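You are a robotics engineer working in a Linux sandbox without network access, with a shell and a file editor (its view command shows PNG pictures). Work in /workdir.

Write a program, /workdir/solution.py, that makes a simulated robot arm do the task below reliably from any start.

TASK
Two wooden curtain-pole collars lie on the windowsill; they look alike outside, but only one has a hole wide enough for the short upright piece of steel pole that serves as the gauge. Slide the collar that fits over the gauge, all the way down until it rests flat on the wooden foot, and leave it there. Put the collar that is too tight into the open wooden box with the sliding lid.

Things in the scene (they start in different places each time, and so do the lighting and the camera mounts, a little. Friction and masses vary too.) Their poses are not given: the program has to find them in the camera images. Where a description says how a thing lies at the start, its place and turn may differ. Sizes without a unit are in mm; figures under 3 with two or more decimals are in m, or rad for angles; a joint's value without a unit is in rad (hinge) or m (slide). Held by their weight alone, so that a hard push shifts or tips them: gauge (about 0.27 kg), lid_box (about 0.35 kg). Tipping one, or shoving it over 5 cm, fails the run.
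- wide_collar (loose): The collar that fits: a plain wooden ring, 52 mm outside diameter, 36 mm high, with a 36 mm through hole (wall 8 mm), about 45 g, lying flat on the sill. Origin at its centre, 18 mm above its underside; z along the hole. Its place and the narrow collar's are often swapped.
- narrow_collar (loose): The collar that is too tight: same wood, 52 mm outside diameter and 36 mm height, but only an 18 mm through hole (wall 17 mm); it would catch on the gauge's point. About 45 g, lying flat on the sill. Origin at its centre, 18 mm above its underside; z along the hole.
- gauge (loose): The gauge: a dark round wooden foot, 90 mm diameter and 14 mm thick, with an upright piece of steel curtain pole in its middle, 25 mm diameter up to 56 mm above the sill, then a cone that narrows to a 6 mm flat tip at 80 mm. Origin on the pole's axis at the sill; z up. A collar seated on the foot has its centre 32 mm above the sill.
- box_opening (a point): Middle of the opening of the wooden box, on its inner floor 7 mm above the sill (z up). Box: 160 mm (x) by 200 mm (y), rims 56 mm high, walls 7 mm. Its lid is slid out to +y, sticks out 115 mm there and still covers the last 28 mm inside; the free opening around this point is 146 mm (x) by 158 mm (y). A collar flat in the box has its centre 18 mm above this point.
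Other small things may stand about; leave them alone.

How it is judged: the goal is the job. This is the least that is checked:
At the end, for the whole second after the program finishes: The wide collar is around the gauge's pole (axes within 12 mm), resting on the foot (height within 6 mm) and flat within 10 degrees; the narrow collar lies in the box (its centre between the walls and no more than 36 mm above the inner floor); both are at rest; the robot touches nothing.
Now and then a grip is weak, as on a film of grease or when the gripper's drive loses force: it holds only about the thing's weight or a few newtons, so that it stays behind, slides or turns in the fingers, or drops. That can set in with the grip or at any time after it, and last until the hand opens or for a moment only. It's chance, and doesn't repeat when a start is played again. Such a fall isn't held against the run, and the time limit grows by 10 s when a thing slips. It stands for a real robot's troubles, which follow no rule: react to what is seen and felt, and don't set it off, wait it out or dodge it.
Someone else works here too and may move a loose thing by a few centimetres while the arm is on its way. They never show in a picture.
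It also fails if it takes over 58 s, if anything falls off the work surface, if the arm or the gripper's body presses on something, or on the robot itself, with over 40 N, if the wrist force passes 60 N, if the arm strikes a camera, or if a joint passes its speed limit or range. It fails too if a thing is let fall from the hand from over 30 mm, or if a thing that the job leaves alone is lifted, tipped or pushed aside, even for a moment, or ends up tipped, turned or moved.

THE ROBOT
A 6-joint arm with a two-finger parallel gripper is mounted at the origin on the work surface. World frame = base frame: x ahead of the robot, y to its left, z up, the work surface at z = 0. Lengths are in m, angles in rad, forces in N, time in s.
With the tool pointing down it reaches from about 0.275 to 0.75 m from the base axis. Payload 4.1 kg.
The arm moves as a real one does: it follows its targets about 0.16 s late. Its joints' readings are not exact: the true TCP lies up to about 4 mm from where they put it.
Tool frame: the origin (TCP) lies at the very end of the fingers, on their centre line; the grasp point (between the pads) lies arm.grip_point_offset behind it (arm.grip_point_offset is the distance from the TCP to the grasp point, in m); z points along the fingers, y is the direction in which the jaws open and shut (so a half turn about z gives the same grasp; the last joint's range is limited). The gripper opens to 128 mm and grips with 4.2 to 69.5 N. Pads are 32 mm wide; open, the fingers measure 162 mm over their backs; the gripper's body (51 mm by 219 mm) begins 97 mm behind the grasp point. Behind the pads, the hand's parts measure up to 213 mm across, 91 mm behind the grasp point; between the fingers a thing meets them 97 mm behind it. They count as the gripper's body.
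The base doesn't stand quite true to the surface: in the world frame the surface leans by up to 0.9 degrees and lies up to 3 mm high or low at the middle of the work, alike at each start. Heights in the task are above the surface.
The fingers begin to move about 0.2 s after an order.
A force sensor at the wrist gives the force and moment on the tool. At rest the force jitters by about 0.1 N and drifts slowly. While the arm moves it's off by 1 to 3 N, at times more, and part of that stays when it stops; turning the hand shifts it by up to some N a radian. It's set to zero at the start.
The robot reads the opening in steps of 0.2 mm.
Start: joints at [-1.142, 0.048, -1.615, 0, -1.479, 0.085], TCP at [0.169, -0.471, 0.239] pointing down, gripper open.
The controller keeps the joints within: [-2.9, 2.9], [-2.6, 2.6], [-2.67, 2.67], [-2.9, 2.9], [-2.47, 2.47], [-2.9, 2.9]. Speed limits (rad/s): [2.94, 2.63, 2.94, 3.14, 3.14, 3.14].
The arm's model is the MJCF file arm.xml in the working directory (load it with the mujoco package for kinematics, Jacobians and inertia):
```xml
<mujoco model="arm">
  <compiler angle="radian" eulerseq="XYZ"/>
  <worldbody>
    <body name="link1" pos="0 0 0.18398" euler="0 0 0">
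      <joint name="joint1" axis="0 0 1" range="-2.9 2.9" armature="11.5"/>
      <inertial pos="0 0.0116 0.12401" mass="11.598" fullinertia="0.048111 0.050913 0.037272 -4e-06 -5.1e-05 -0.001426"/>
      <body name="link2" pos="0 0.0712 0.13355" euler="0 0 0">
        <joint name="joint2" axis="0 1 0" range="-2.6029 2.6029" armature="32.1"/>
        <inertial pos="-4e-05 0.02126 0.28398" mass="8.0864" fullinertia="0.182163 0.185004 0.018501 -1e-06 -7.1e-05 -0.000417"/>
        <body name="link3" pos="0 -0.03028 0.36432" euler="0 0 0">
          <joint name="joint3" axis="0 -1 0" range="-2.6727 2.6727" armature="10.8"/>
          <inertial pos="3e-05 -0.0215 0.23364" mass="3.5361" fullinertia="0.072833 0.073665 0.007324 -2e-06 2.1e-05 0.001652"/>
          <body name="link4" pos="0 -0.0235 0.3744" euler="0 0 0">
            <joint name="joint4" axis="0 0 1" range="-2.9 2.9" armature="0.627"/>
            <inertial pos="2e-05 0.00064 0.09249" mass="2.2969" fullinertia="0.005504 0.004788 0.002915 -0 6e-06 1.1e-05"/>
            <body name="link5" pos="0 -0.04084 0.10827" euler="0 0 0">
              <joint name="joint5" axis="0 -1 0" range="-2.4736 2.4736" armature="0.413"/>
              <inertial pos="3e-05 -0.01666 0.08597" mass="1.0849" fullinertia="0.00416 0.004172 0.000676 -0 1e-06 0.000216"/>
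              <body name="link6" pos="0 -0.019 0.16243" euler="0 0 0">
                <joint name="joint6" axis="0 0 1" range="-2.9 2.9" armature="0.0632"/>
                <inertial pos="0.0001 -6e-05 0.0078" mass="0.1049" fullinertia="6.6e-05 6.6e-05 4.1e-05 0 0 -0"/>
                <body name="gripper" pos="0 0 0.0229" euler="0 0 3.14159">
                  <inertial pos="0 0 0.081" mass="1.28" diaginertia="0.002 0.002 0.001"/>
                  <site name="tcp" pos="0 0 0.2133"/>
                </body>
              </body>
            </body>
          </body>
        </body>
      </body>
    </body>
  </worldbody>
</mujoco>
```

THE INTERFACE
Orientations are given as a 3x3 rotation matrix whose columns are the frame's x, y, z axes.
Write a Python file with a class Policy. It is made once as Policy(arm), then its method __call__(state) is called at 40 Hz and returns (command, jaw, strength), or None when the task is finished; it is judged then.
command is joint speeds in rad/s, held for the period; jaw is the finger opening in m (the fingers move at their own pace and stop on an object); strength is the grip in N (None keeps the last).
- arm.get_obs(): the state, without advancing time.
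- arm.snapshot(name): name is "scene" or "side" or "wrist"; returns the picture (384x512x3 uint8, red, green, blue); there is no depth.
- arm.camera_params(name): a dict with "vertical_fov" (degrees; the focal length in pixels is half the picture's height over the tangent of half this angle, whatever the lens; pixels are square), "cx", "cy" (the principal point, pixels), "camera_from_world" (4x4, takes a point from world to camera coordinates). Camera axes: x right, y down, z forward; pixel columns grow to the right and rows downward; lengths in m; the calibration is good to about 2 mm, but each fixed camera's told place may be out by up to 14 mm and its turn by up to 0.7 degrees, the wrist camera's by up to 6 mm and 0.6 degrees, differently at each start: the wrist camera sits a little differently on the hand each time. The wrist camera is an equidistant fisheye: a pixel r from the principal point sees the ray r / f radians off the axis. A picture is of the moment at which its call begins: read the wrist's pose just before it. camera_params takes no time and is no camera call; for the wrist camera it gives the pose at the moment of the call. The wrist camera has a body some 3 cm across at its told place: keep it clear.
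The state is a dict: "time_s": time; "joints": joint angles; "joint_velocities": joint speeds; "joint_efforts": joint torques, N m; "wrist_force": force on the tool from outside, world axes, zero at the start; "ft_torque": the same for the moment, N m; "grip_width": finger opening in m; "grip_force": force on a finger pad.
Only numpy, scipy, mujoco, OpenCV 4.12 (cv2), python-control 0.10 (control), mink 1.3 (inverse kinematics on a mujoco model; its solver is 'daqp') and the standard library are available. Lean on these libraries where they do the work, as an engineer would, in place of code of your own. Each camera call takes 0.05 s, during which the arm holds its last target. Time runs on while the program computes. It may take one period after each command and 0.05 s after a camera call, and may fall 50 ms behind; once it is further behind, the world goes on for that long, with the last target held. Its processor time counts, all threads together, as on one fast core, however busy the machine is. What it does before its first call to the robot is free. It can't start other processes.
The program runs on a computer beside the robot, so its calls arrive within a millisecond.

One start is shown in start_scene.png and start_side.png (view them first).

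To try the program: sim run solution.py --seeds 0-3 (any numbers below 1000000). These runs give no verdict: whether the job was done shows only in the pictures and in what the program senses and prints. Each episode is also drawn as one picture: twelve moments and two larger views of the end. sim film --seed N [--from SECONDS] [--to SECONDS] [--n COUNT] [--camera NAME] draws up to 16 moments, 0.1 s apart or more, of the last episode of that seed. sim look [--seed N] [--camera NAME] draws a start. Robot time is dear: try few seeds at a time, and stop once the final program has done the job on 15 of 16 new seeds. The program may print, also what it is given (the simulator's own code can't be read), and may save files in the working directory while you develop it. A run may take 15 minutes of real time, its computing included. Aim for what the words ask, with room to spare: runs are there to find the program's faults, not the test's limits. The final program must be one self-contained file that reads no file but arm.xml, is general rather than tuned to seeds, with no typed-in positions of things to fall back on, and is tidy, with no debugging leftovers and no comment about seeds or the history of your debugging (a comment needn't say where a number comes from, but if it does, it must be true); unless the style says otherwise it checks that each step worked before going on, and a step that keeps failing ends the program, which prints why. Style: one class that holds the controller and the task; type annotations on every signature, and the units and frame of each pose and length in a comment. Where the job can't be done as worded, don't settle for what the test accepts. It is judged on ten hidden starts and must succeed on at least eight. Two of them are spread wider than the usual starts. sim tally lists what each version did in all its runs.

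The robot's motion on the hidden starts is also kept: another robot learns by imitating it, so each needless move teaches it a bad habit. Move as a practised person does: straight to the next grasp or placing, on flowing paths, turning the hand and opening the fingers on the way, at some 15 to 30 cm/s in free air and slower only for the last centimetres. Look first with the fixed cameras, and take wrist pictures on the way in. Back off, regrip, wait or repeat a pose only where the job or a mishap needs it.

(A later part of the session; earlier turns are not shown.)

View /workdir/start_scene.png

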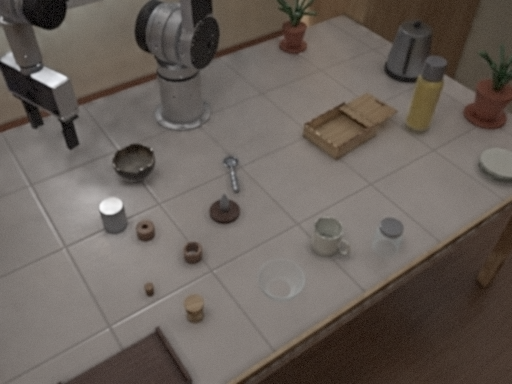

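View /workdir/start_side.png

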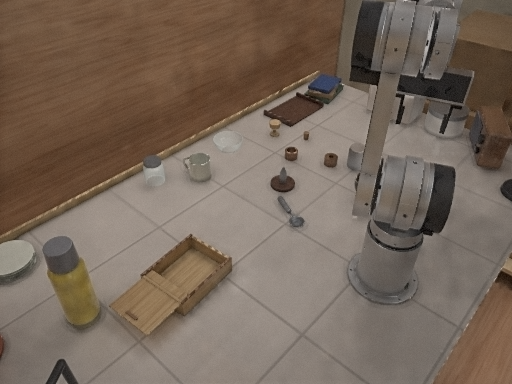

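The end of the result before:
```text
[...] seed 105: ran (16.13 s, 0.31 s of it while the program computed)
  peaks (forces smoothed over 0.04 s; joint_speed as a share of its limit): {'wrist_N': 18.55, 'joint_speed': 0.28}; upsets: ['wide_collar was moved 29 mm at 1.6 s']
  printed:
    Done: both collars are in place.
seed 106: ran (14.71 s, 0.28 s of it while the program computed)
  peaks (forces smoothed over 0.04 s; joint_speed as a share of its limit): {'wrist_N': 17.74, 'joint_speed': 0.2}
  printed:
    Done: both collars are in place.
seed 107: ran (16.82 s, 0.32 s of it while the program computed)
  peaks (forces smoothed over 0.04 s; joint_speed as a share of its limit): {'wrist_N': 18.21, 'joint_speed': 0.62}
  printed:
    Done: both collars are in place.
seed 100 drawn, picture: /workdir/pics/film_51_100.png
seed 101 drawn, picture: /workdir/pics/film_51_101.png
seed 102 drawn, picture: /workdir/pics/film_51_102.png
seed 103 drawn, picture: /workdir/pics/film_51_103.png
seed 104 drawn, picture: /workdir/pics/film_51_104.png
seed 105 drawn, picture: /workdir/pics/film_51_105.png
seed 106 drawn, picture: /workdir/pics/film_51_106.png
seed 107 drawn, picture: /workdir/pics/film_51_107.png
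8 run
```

```bash
cd /workdir; python3 -c "
import cv2,numpy as np
I=[cv2.resize(cv2.imread(f'pics/film_51_{s}.png')[675:],None,fx=.7,fy=.7,interpolation=cv2.INTER_AREA) for s in range(100,108)]
cv2.imwrite('pics/z.png',np.vstack([np.hstack(I[i:i+2]) for i in range(0,8,2)]))"; sim film --seed 107 --n 16 --camera side
```

View /workdir/pics/z.png

View /workdir/pics/film_51_107.png

```text
picture: /workdir/pics/part_4_107.png
```

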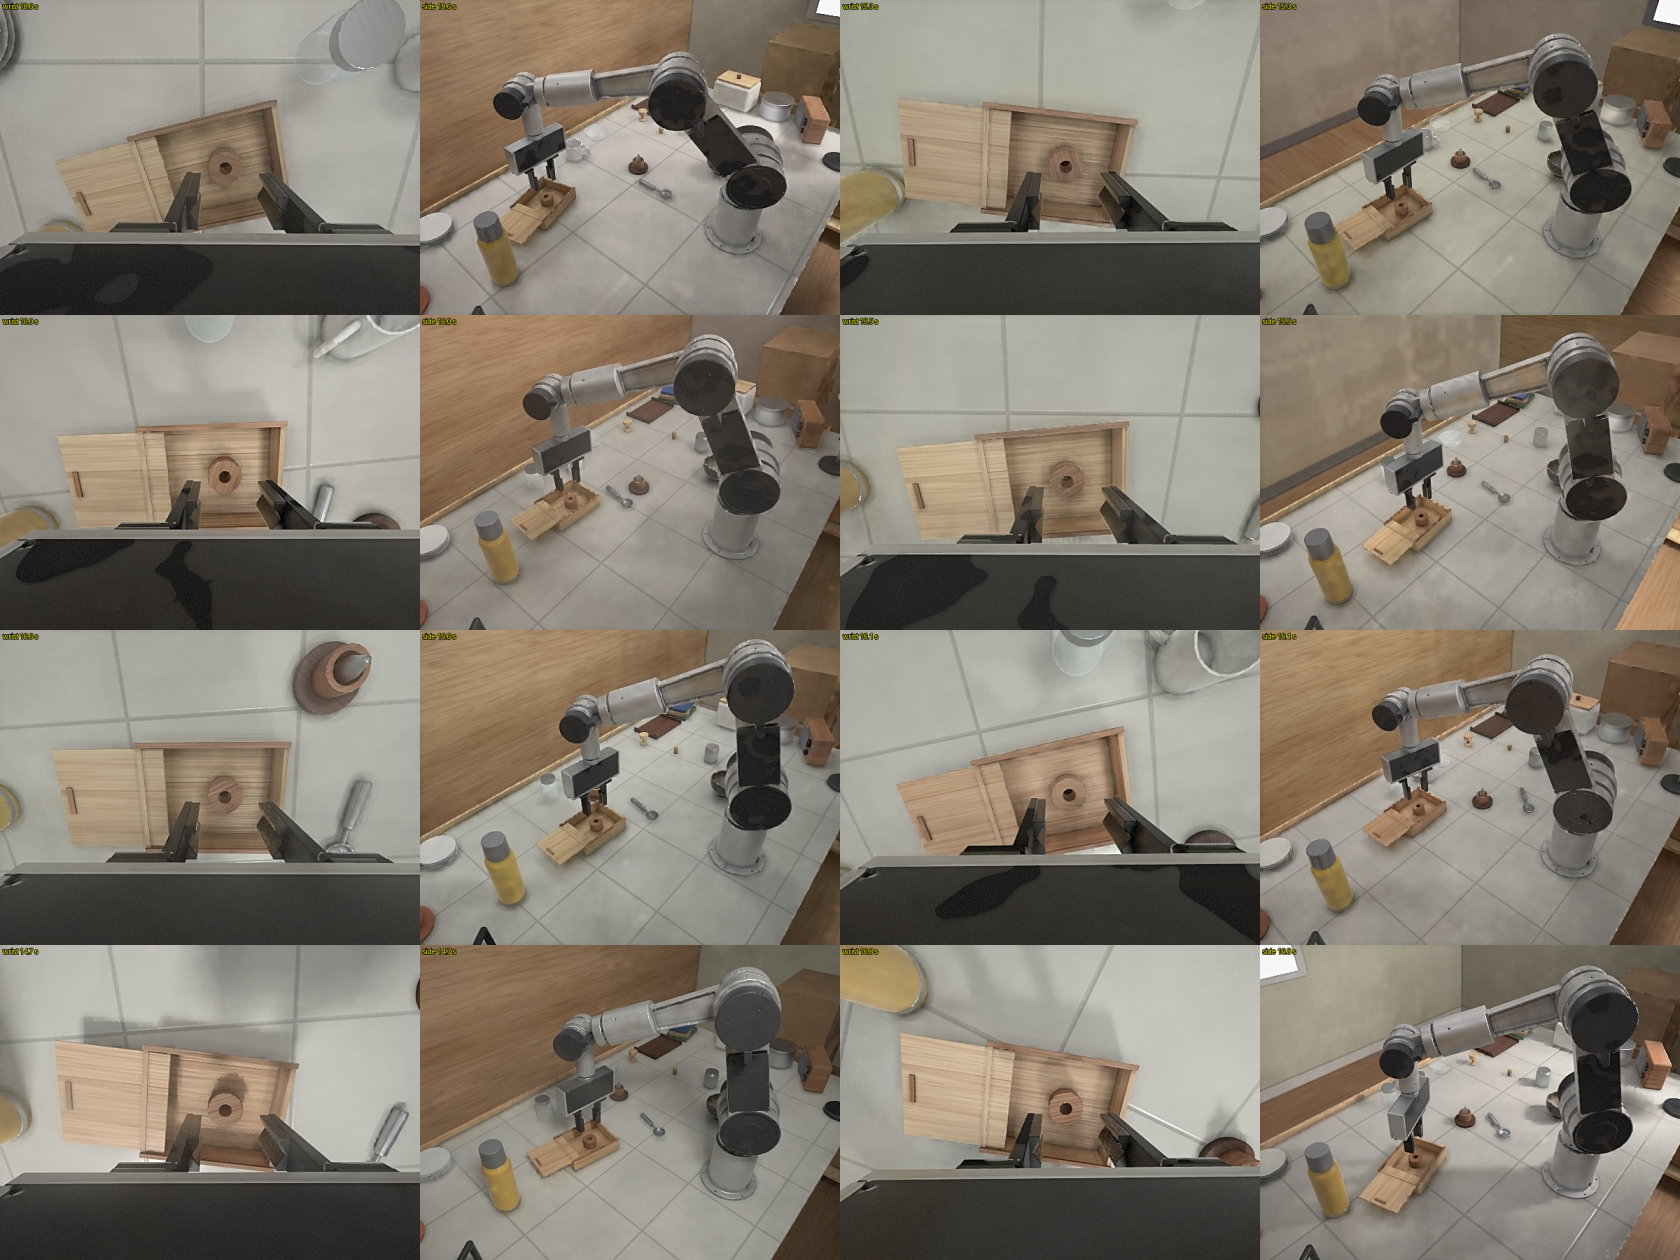

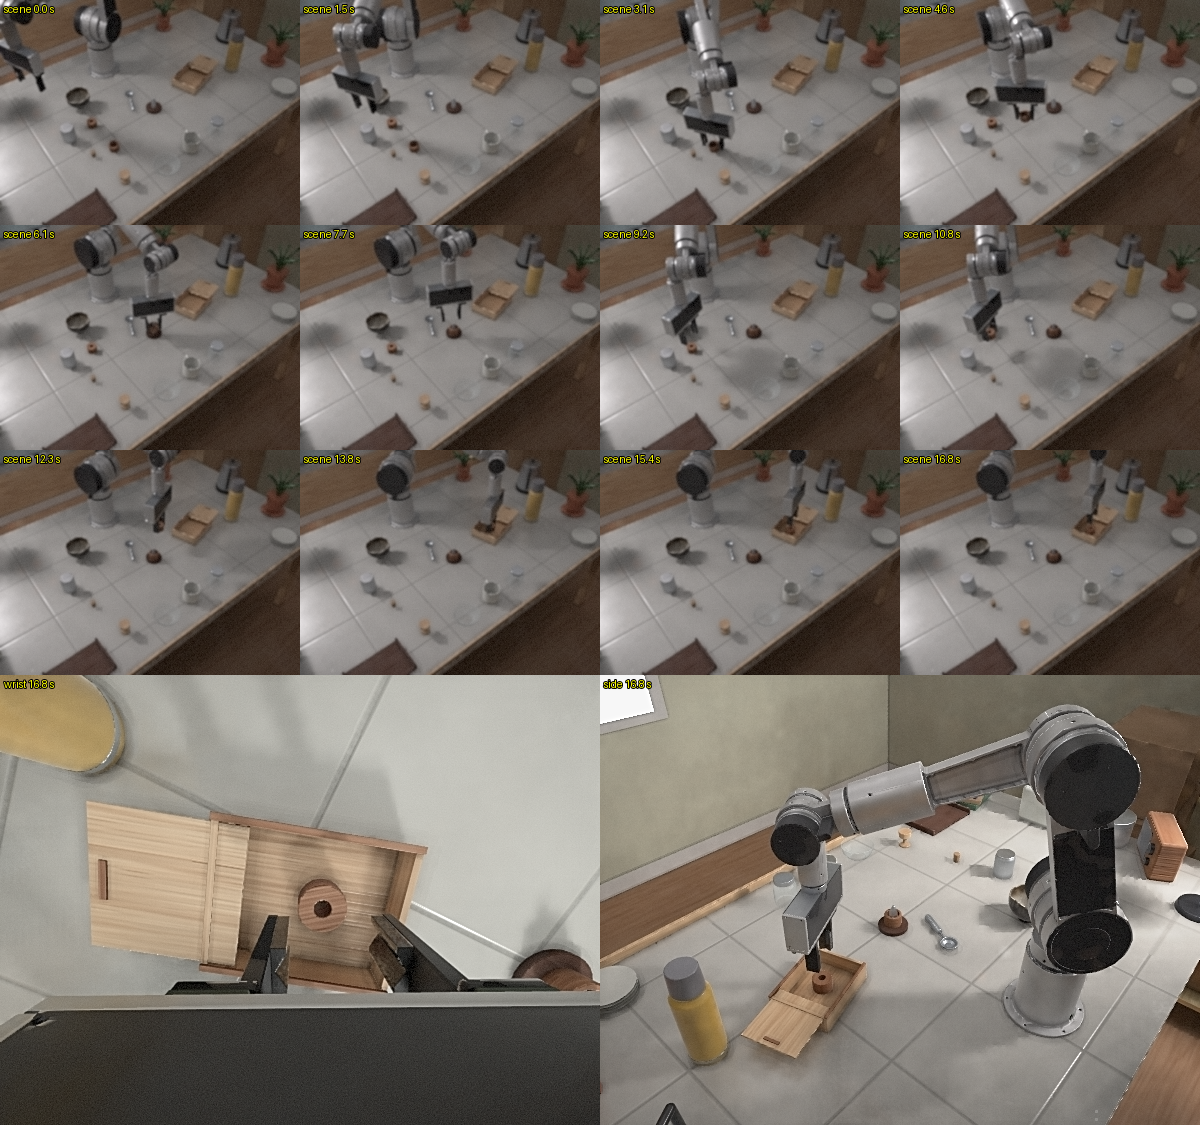

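```bash
cd /workdir; sim run solution.py --seeds 108-115 | grep -v drawn; python3 -c "
import cv2,numpy as np,glob
F=[glob.glob(f'pics/film_*_{s}.png')[0] for s in range(100,116)]
I=[cv2.resize(cv2.imread(f)[675:],None,fx=.7,fy=.7,interpolation=cv2.INTER_AREA) for f in F[8:]]
cv2.imwrite('pics/z.png',np.vstack([np.hstack(I[i:i+2]) for i in range(0,8,2)]))
J=[]
for f in F:
    im=cv2.imread(f);a=im[70:210,10:270];b=im[520:660,910:1170]
    J.append(cv2.resize(np.dstack([cv2.cvtColor(x,cv2.COLOR_BGR2GRAY) for x in (a,a,b)]),None,fx=1.7,fy=1.7,interpolation=cv2.INTER_CUBIC))
cv2.imwrite('pics/z2.png',np.vstack([np.hstack(J[i:i+4]) for i in range(0,16,4)]))"
```

View /workdir/pics/z.png

View /workdir/pics/z2.png

```text
seed 108: ran (16.22 s, 0.33 s of it while the program computed)
  peaks (forces smoothed over 0.04 s; joint_speed as a share of its limit): {'wrist_N': 19.17, 'joint_speed': 0.22}; upsets: ['wide_collar was moved 27 mm at 1.5 s']
  printed:
    Done: both collars are in place.
seed 109: ran (15.25 s, 0.3 s of it while the program computed)
  peaks (forces smoothed over 0.04 s; joint_speed as a share of its limit): {'wrist_N': 18.93, 'joint_speed': 0.22}
  printed:
    Done: both collars are in place.
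seed 110: ran (16.93 s, 0.26 s of it while the program computed)
  peaks (forces smoothed over 0.04 s; joint_speed as a share of its limit): {'wrist_N': 19.81, 'joint_speed': 0.21}
  printed:
    Done: both collars are in place.
seed 111: ran (15.57 s, 0.32 s of it while the program computed)
  peaks (forces smoothed over 0.04 s; joint_speed as a share of its limit): {'wrist_N': 18.28, 'joint_speed': 0.24}
  printed:
    Done: both collars are in place.
seed 112: ran (16.2 s, 0.3 s of it while the program computed)
  peaks (forces smoothed over 0.04 s; joint_speed as a share of its limit): {'wrist_N': 18.06, 'joint_speed': 0.21}
  printed:
    Done: both collars are in place.
seed 113: ran (15.12 s, 0.33 s of it while the program computed)
  peaks (forces smoothed over 0.04 s; joint_speed as a share of its limit): {'wrist_N': 19.73, 'joint_speed': 0.27}
  printed:
    Done: both collars are in place.
seed 114: ran (17.6 s, 0.57 s of it while the program computed)
  peaks (forces smoothed over 0.04 s; joint_speed as a share of its limit): {'wrist_N': 17.72, 'joint_speed': 0.23}
  printed:
    6.7 s, wide collar: it is not seen at the gauge after letting go.
    Done: both collars are in place.
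seed 115: ran (17.47 s, 0.25 s of it while the program computed)
  peaks (forces smoothed over 0.04 s; joint_speed as a share of its limit): {'wrist_N': 20.29, 'joint_speed': 0.28}
  printed:
    Done: both collars are in place.
8 run
```

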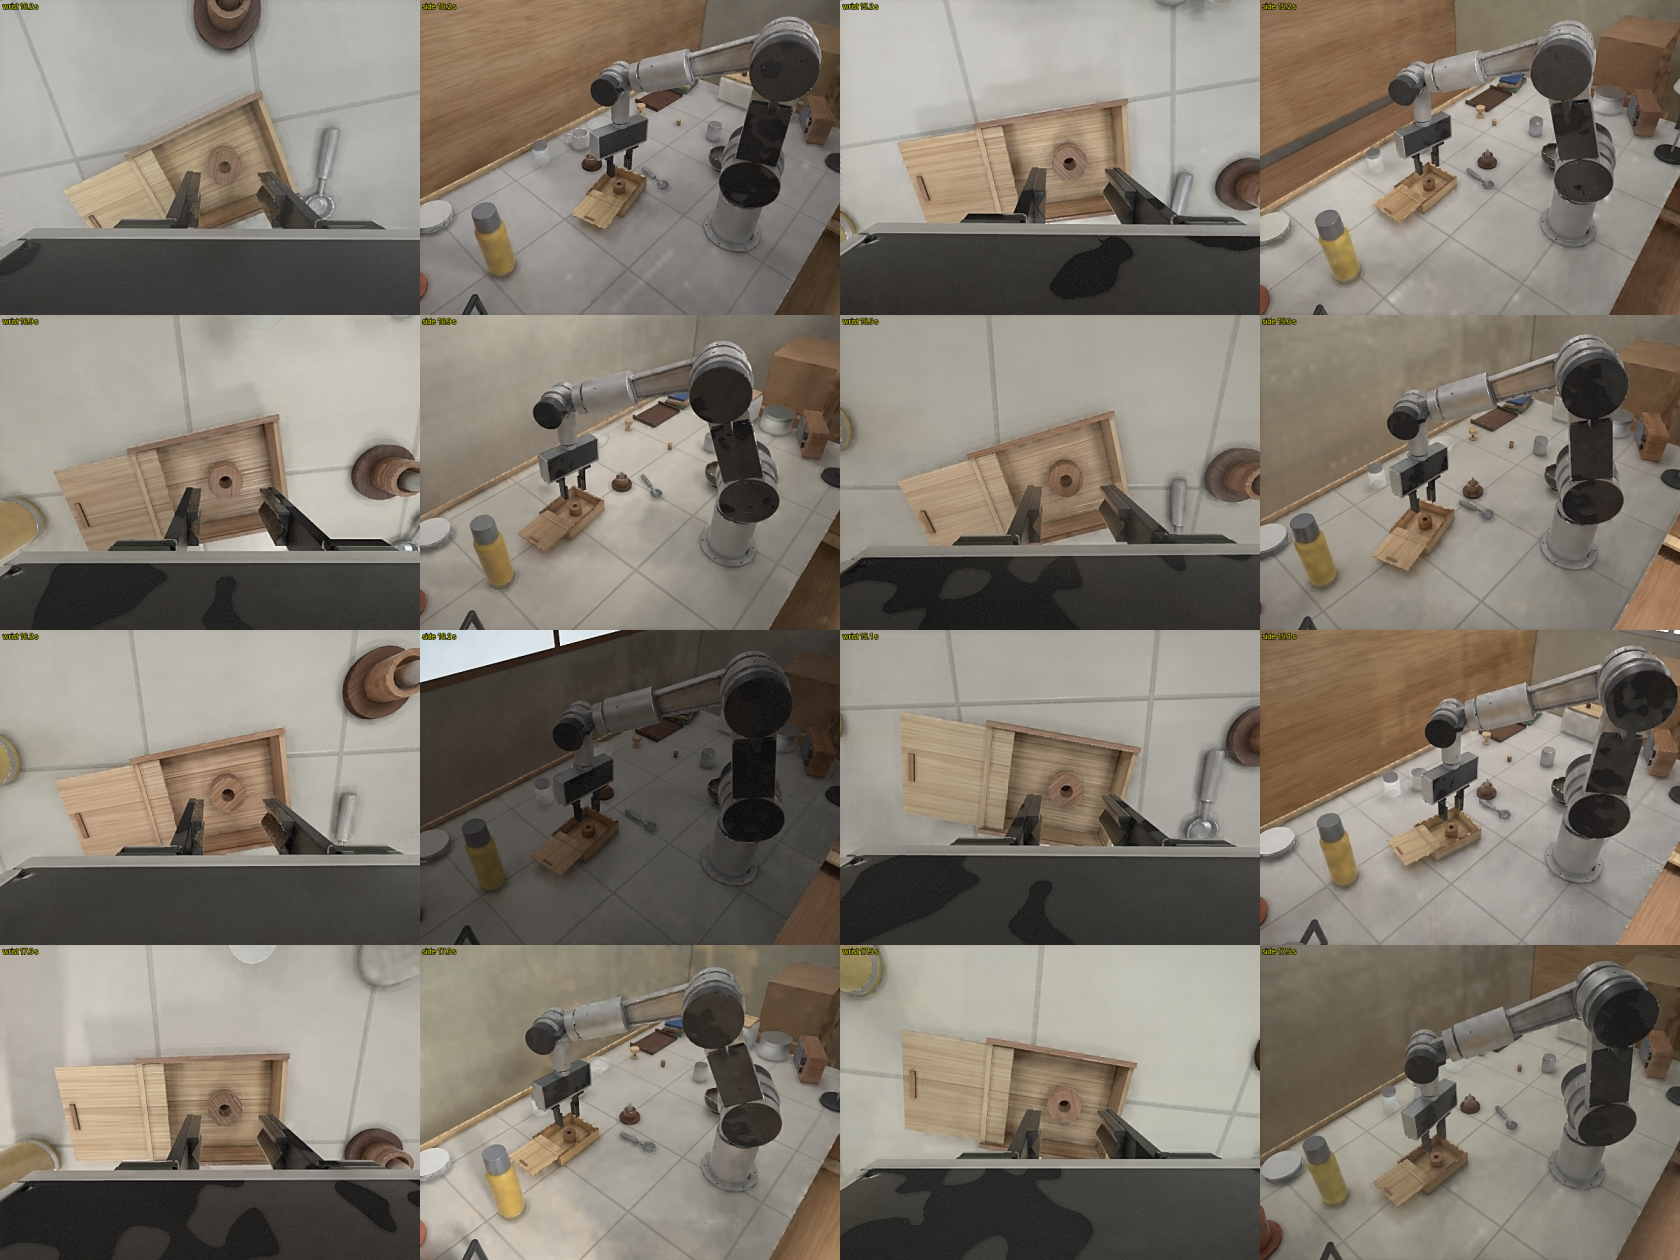

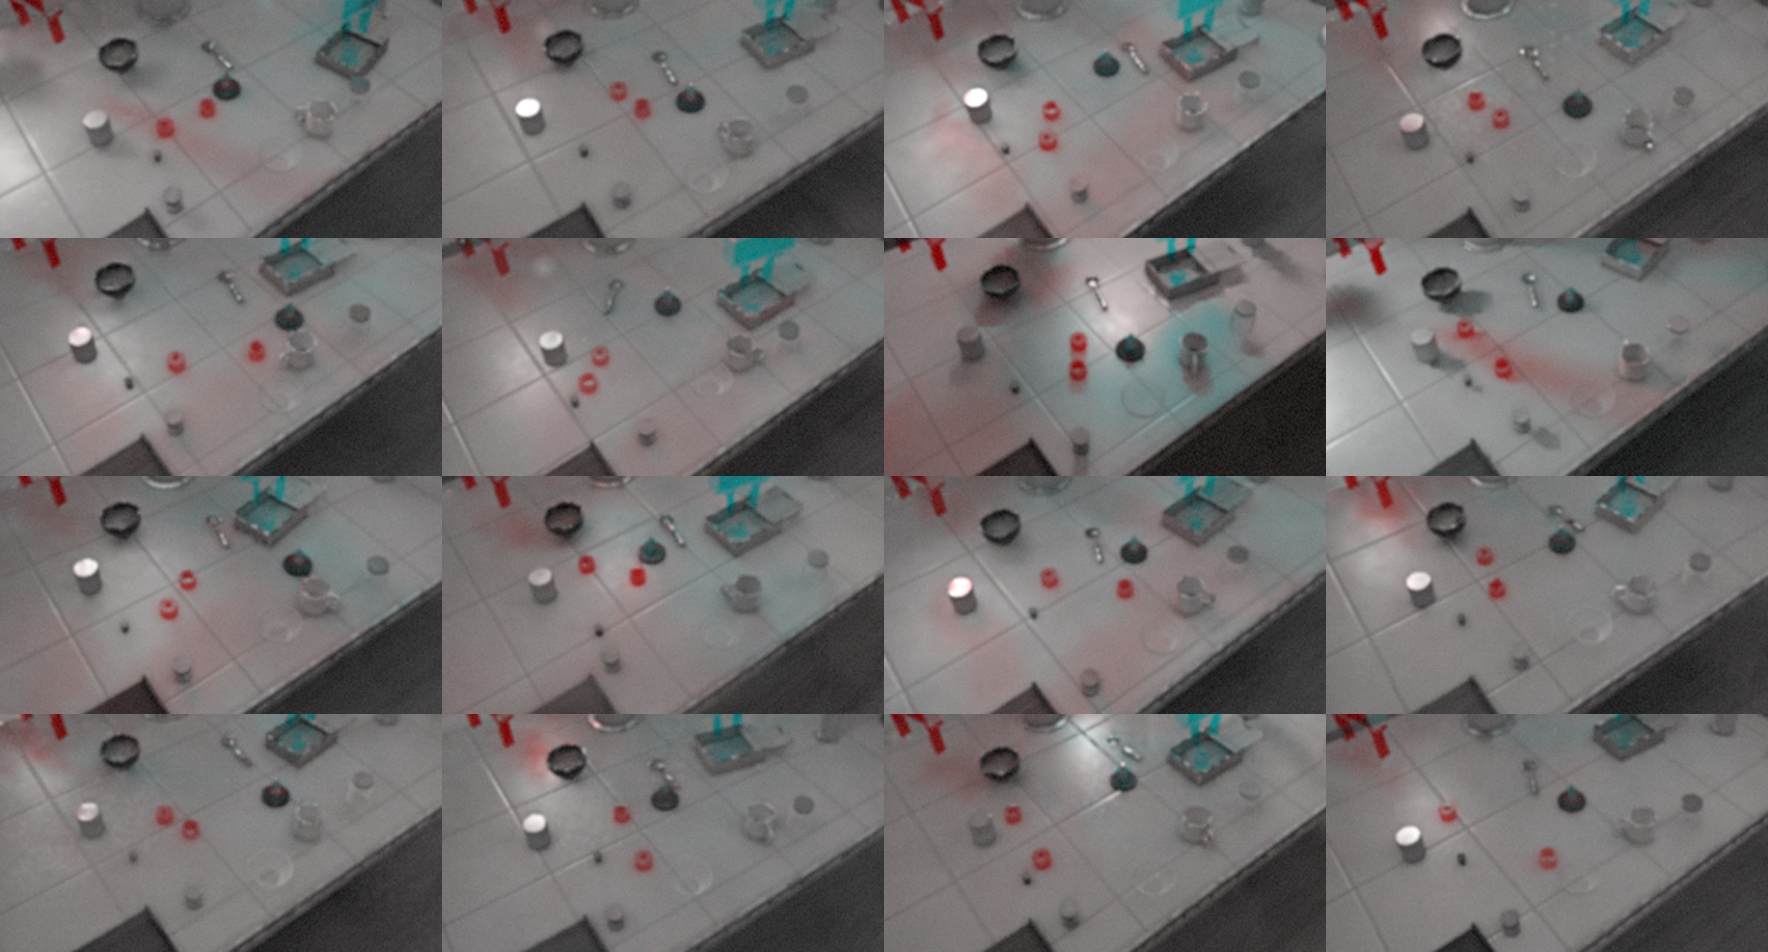

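```bash
cd /workdir; sim film --seed 100 --from 3.6 --to 5.1 --n 4 --camera wrist; sim film --seed 114 --from 6.2 --to 8.6 --n 4 --camera wrist; python3 -c "
import cv2,numpy as np,glob
cv2.imwrite('pics/z.png',np.vstack([cv2.imread(glob.glob(f'pics/part_*_{s}.png')[0]) for s in (100,114)]))"; sim tally | cut -c1-260; mkdir -p scratch; mv cap.py com.py dev*.py inject*.py lg.py mont.py pl.py t[0-9]*.py tr.py v.py z.py data scratch/; ls
```

View /workdir/pics/z.png

```text
picture: /workdir/pics/part_5_100.png
picture: /workdir/pics/part_6_114.png
version 1, cap.py: 12 runs, on seeds 0-11; peak wrist force 0 N, highest fall 0 mm, largest shift of a thing to be left alone 0 mm
version 2, dev.py: 2 runs, on seeds 1-2; peak wrist force 47 N, highest fall 1 mm, largest shift of a thing to be left alone 0 mm
version 3, dev.py: 4 runs, on seeds 3-6; peak wrist force 18 N, highest fall 0 mm, largest shift of a thing to be left alone 0 mm
version 4, dev.py: 4 runs, on seeds 7-10; peak wrist force 61 N, highest fall 107 mm, largest shift of a thing to be left alone 0 mm
version 5, dev.py: 2 runs, on seeds 7-8; peak wrist force 18 N, highest fall 105 mm, largest shift of a thing to be left alone 0 mm
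version 6, dev.py: 8 runs, on seeds 11-18; peak wrist force 20 N, highest fall 0 mm, largest shift of a thing to be left alone 0 mm
version 7, dev20-21.py: 2 runs, on seeds 20-21; peak wrist force 20 N, highest fall 0 mm, largest shift of a thing to be left alone 0 mm
version 8, dev22-23.py: 2 runs, on seeds 22-23; peak wrist force 28 N, highest fall 0 mm, largest shift of a thing to be left alone 0 mm
version 9, dev24-25.py: 2 runs, on seeds 24-25; peak wrist force 17 N, highest fall 85 mm, largest shift of a thing to be left alone 0 mm
version 10, dev26-27.py: 2 runs, on seeds 26-27; peak wrist force 88 N, highest fall 48 mm, largest shift of a thing to be left alone 0 mm
version 11, dev25-27.py: 3 runs, on seeds 25-27; peak wrist force 9 N, highest fall 80 mm, largest shift of a thing to be left alone 0 mm
version 12, solution.py as it stands: 16 runs, on seeds 100-115; peak wrist force 20 N, highest fall 0 mm, largest shift of a thing to be left alone 0 mm
arm.xml
pics
scratch
solution.py
start_scene.png
start_side.png
```

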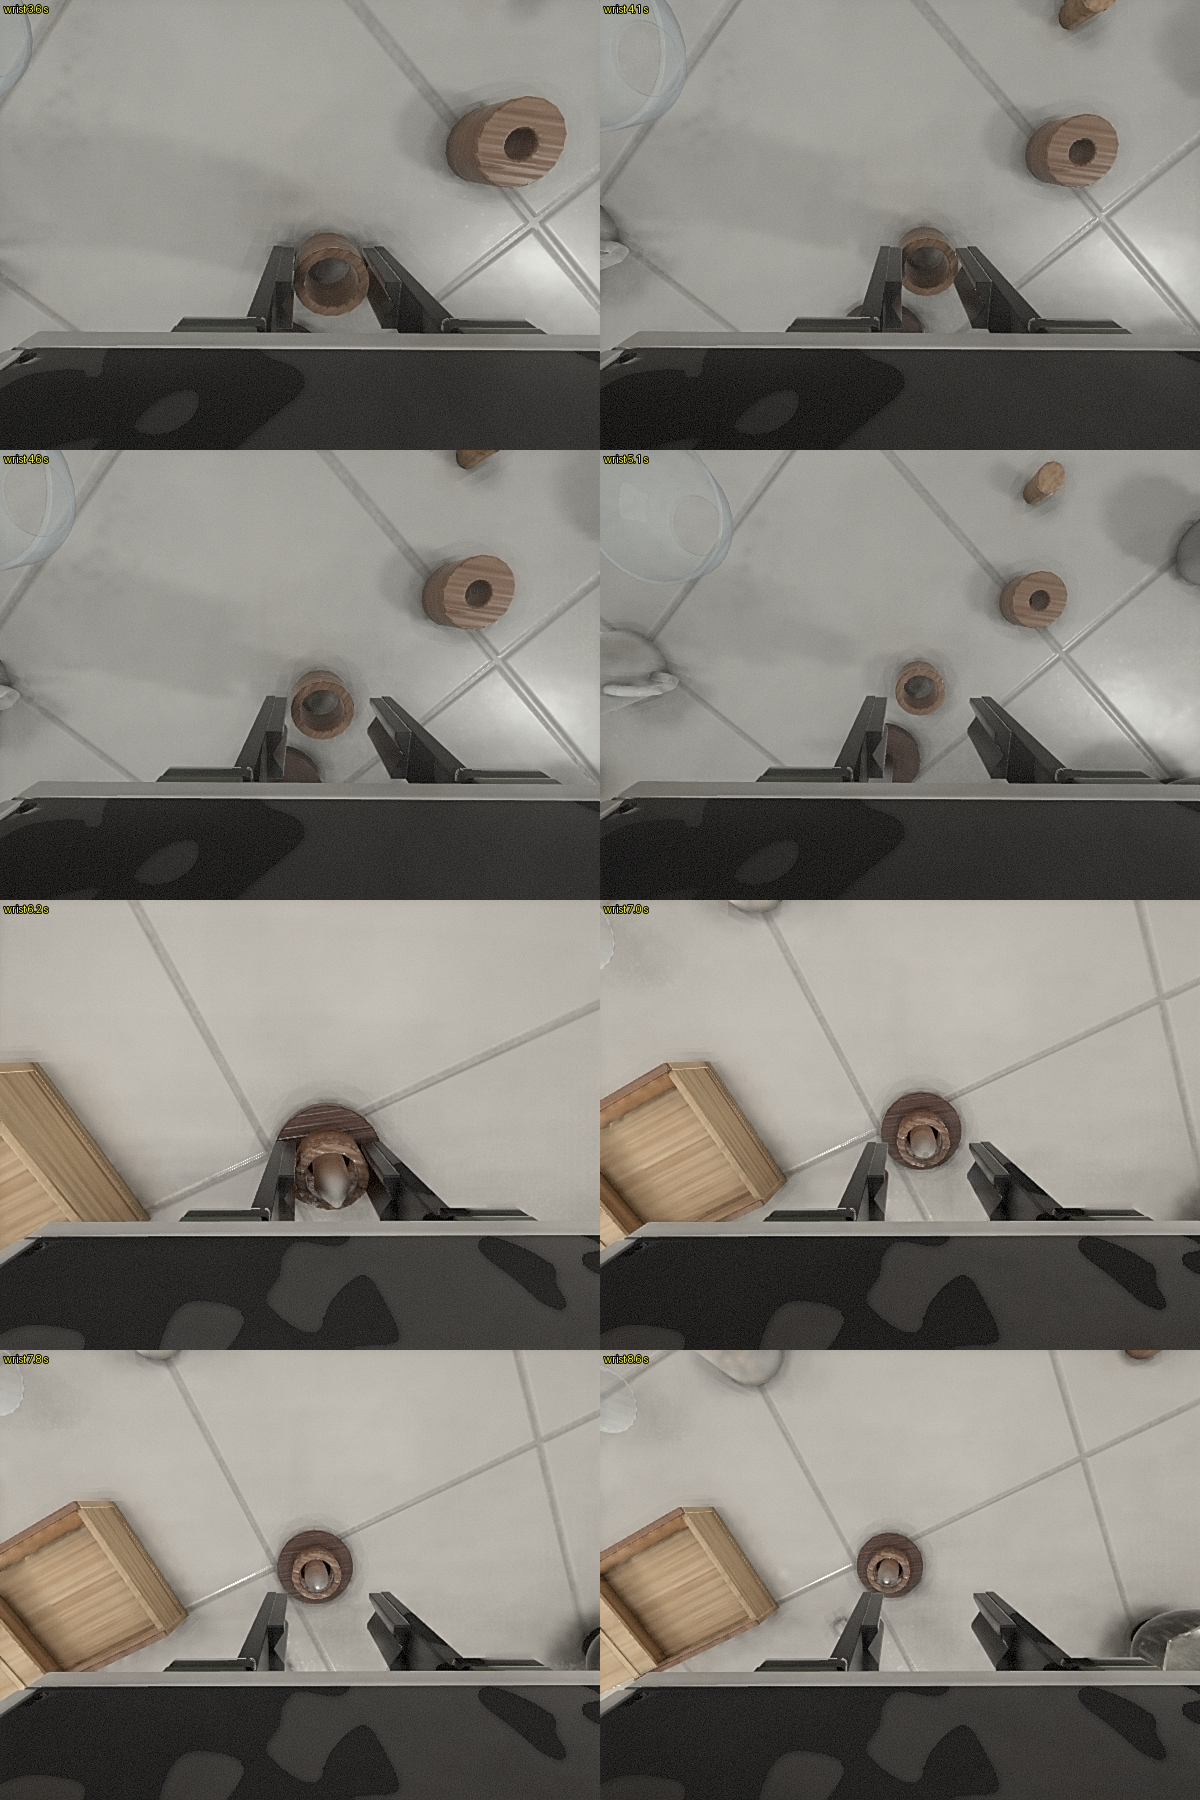

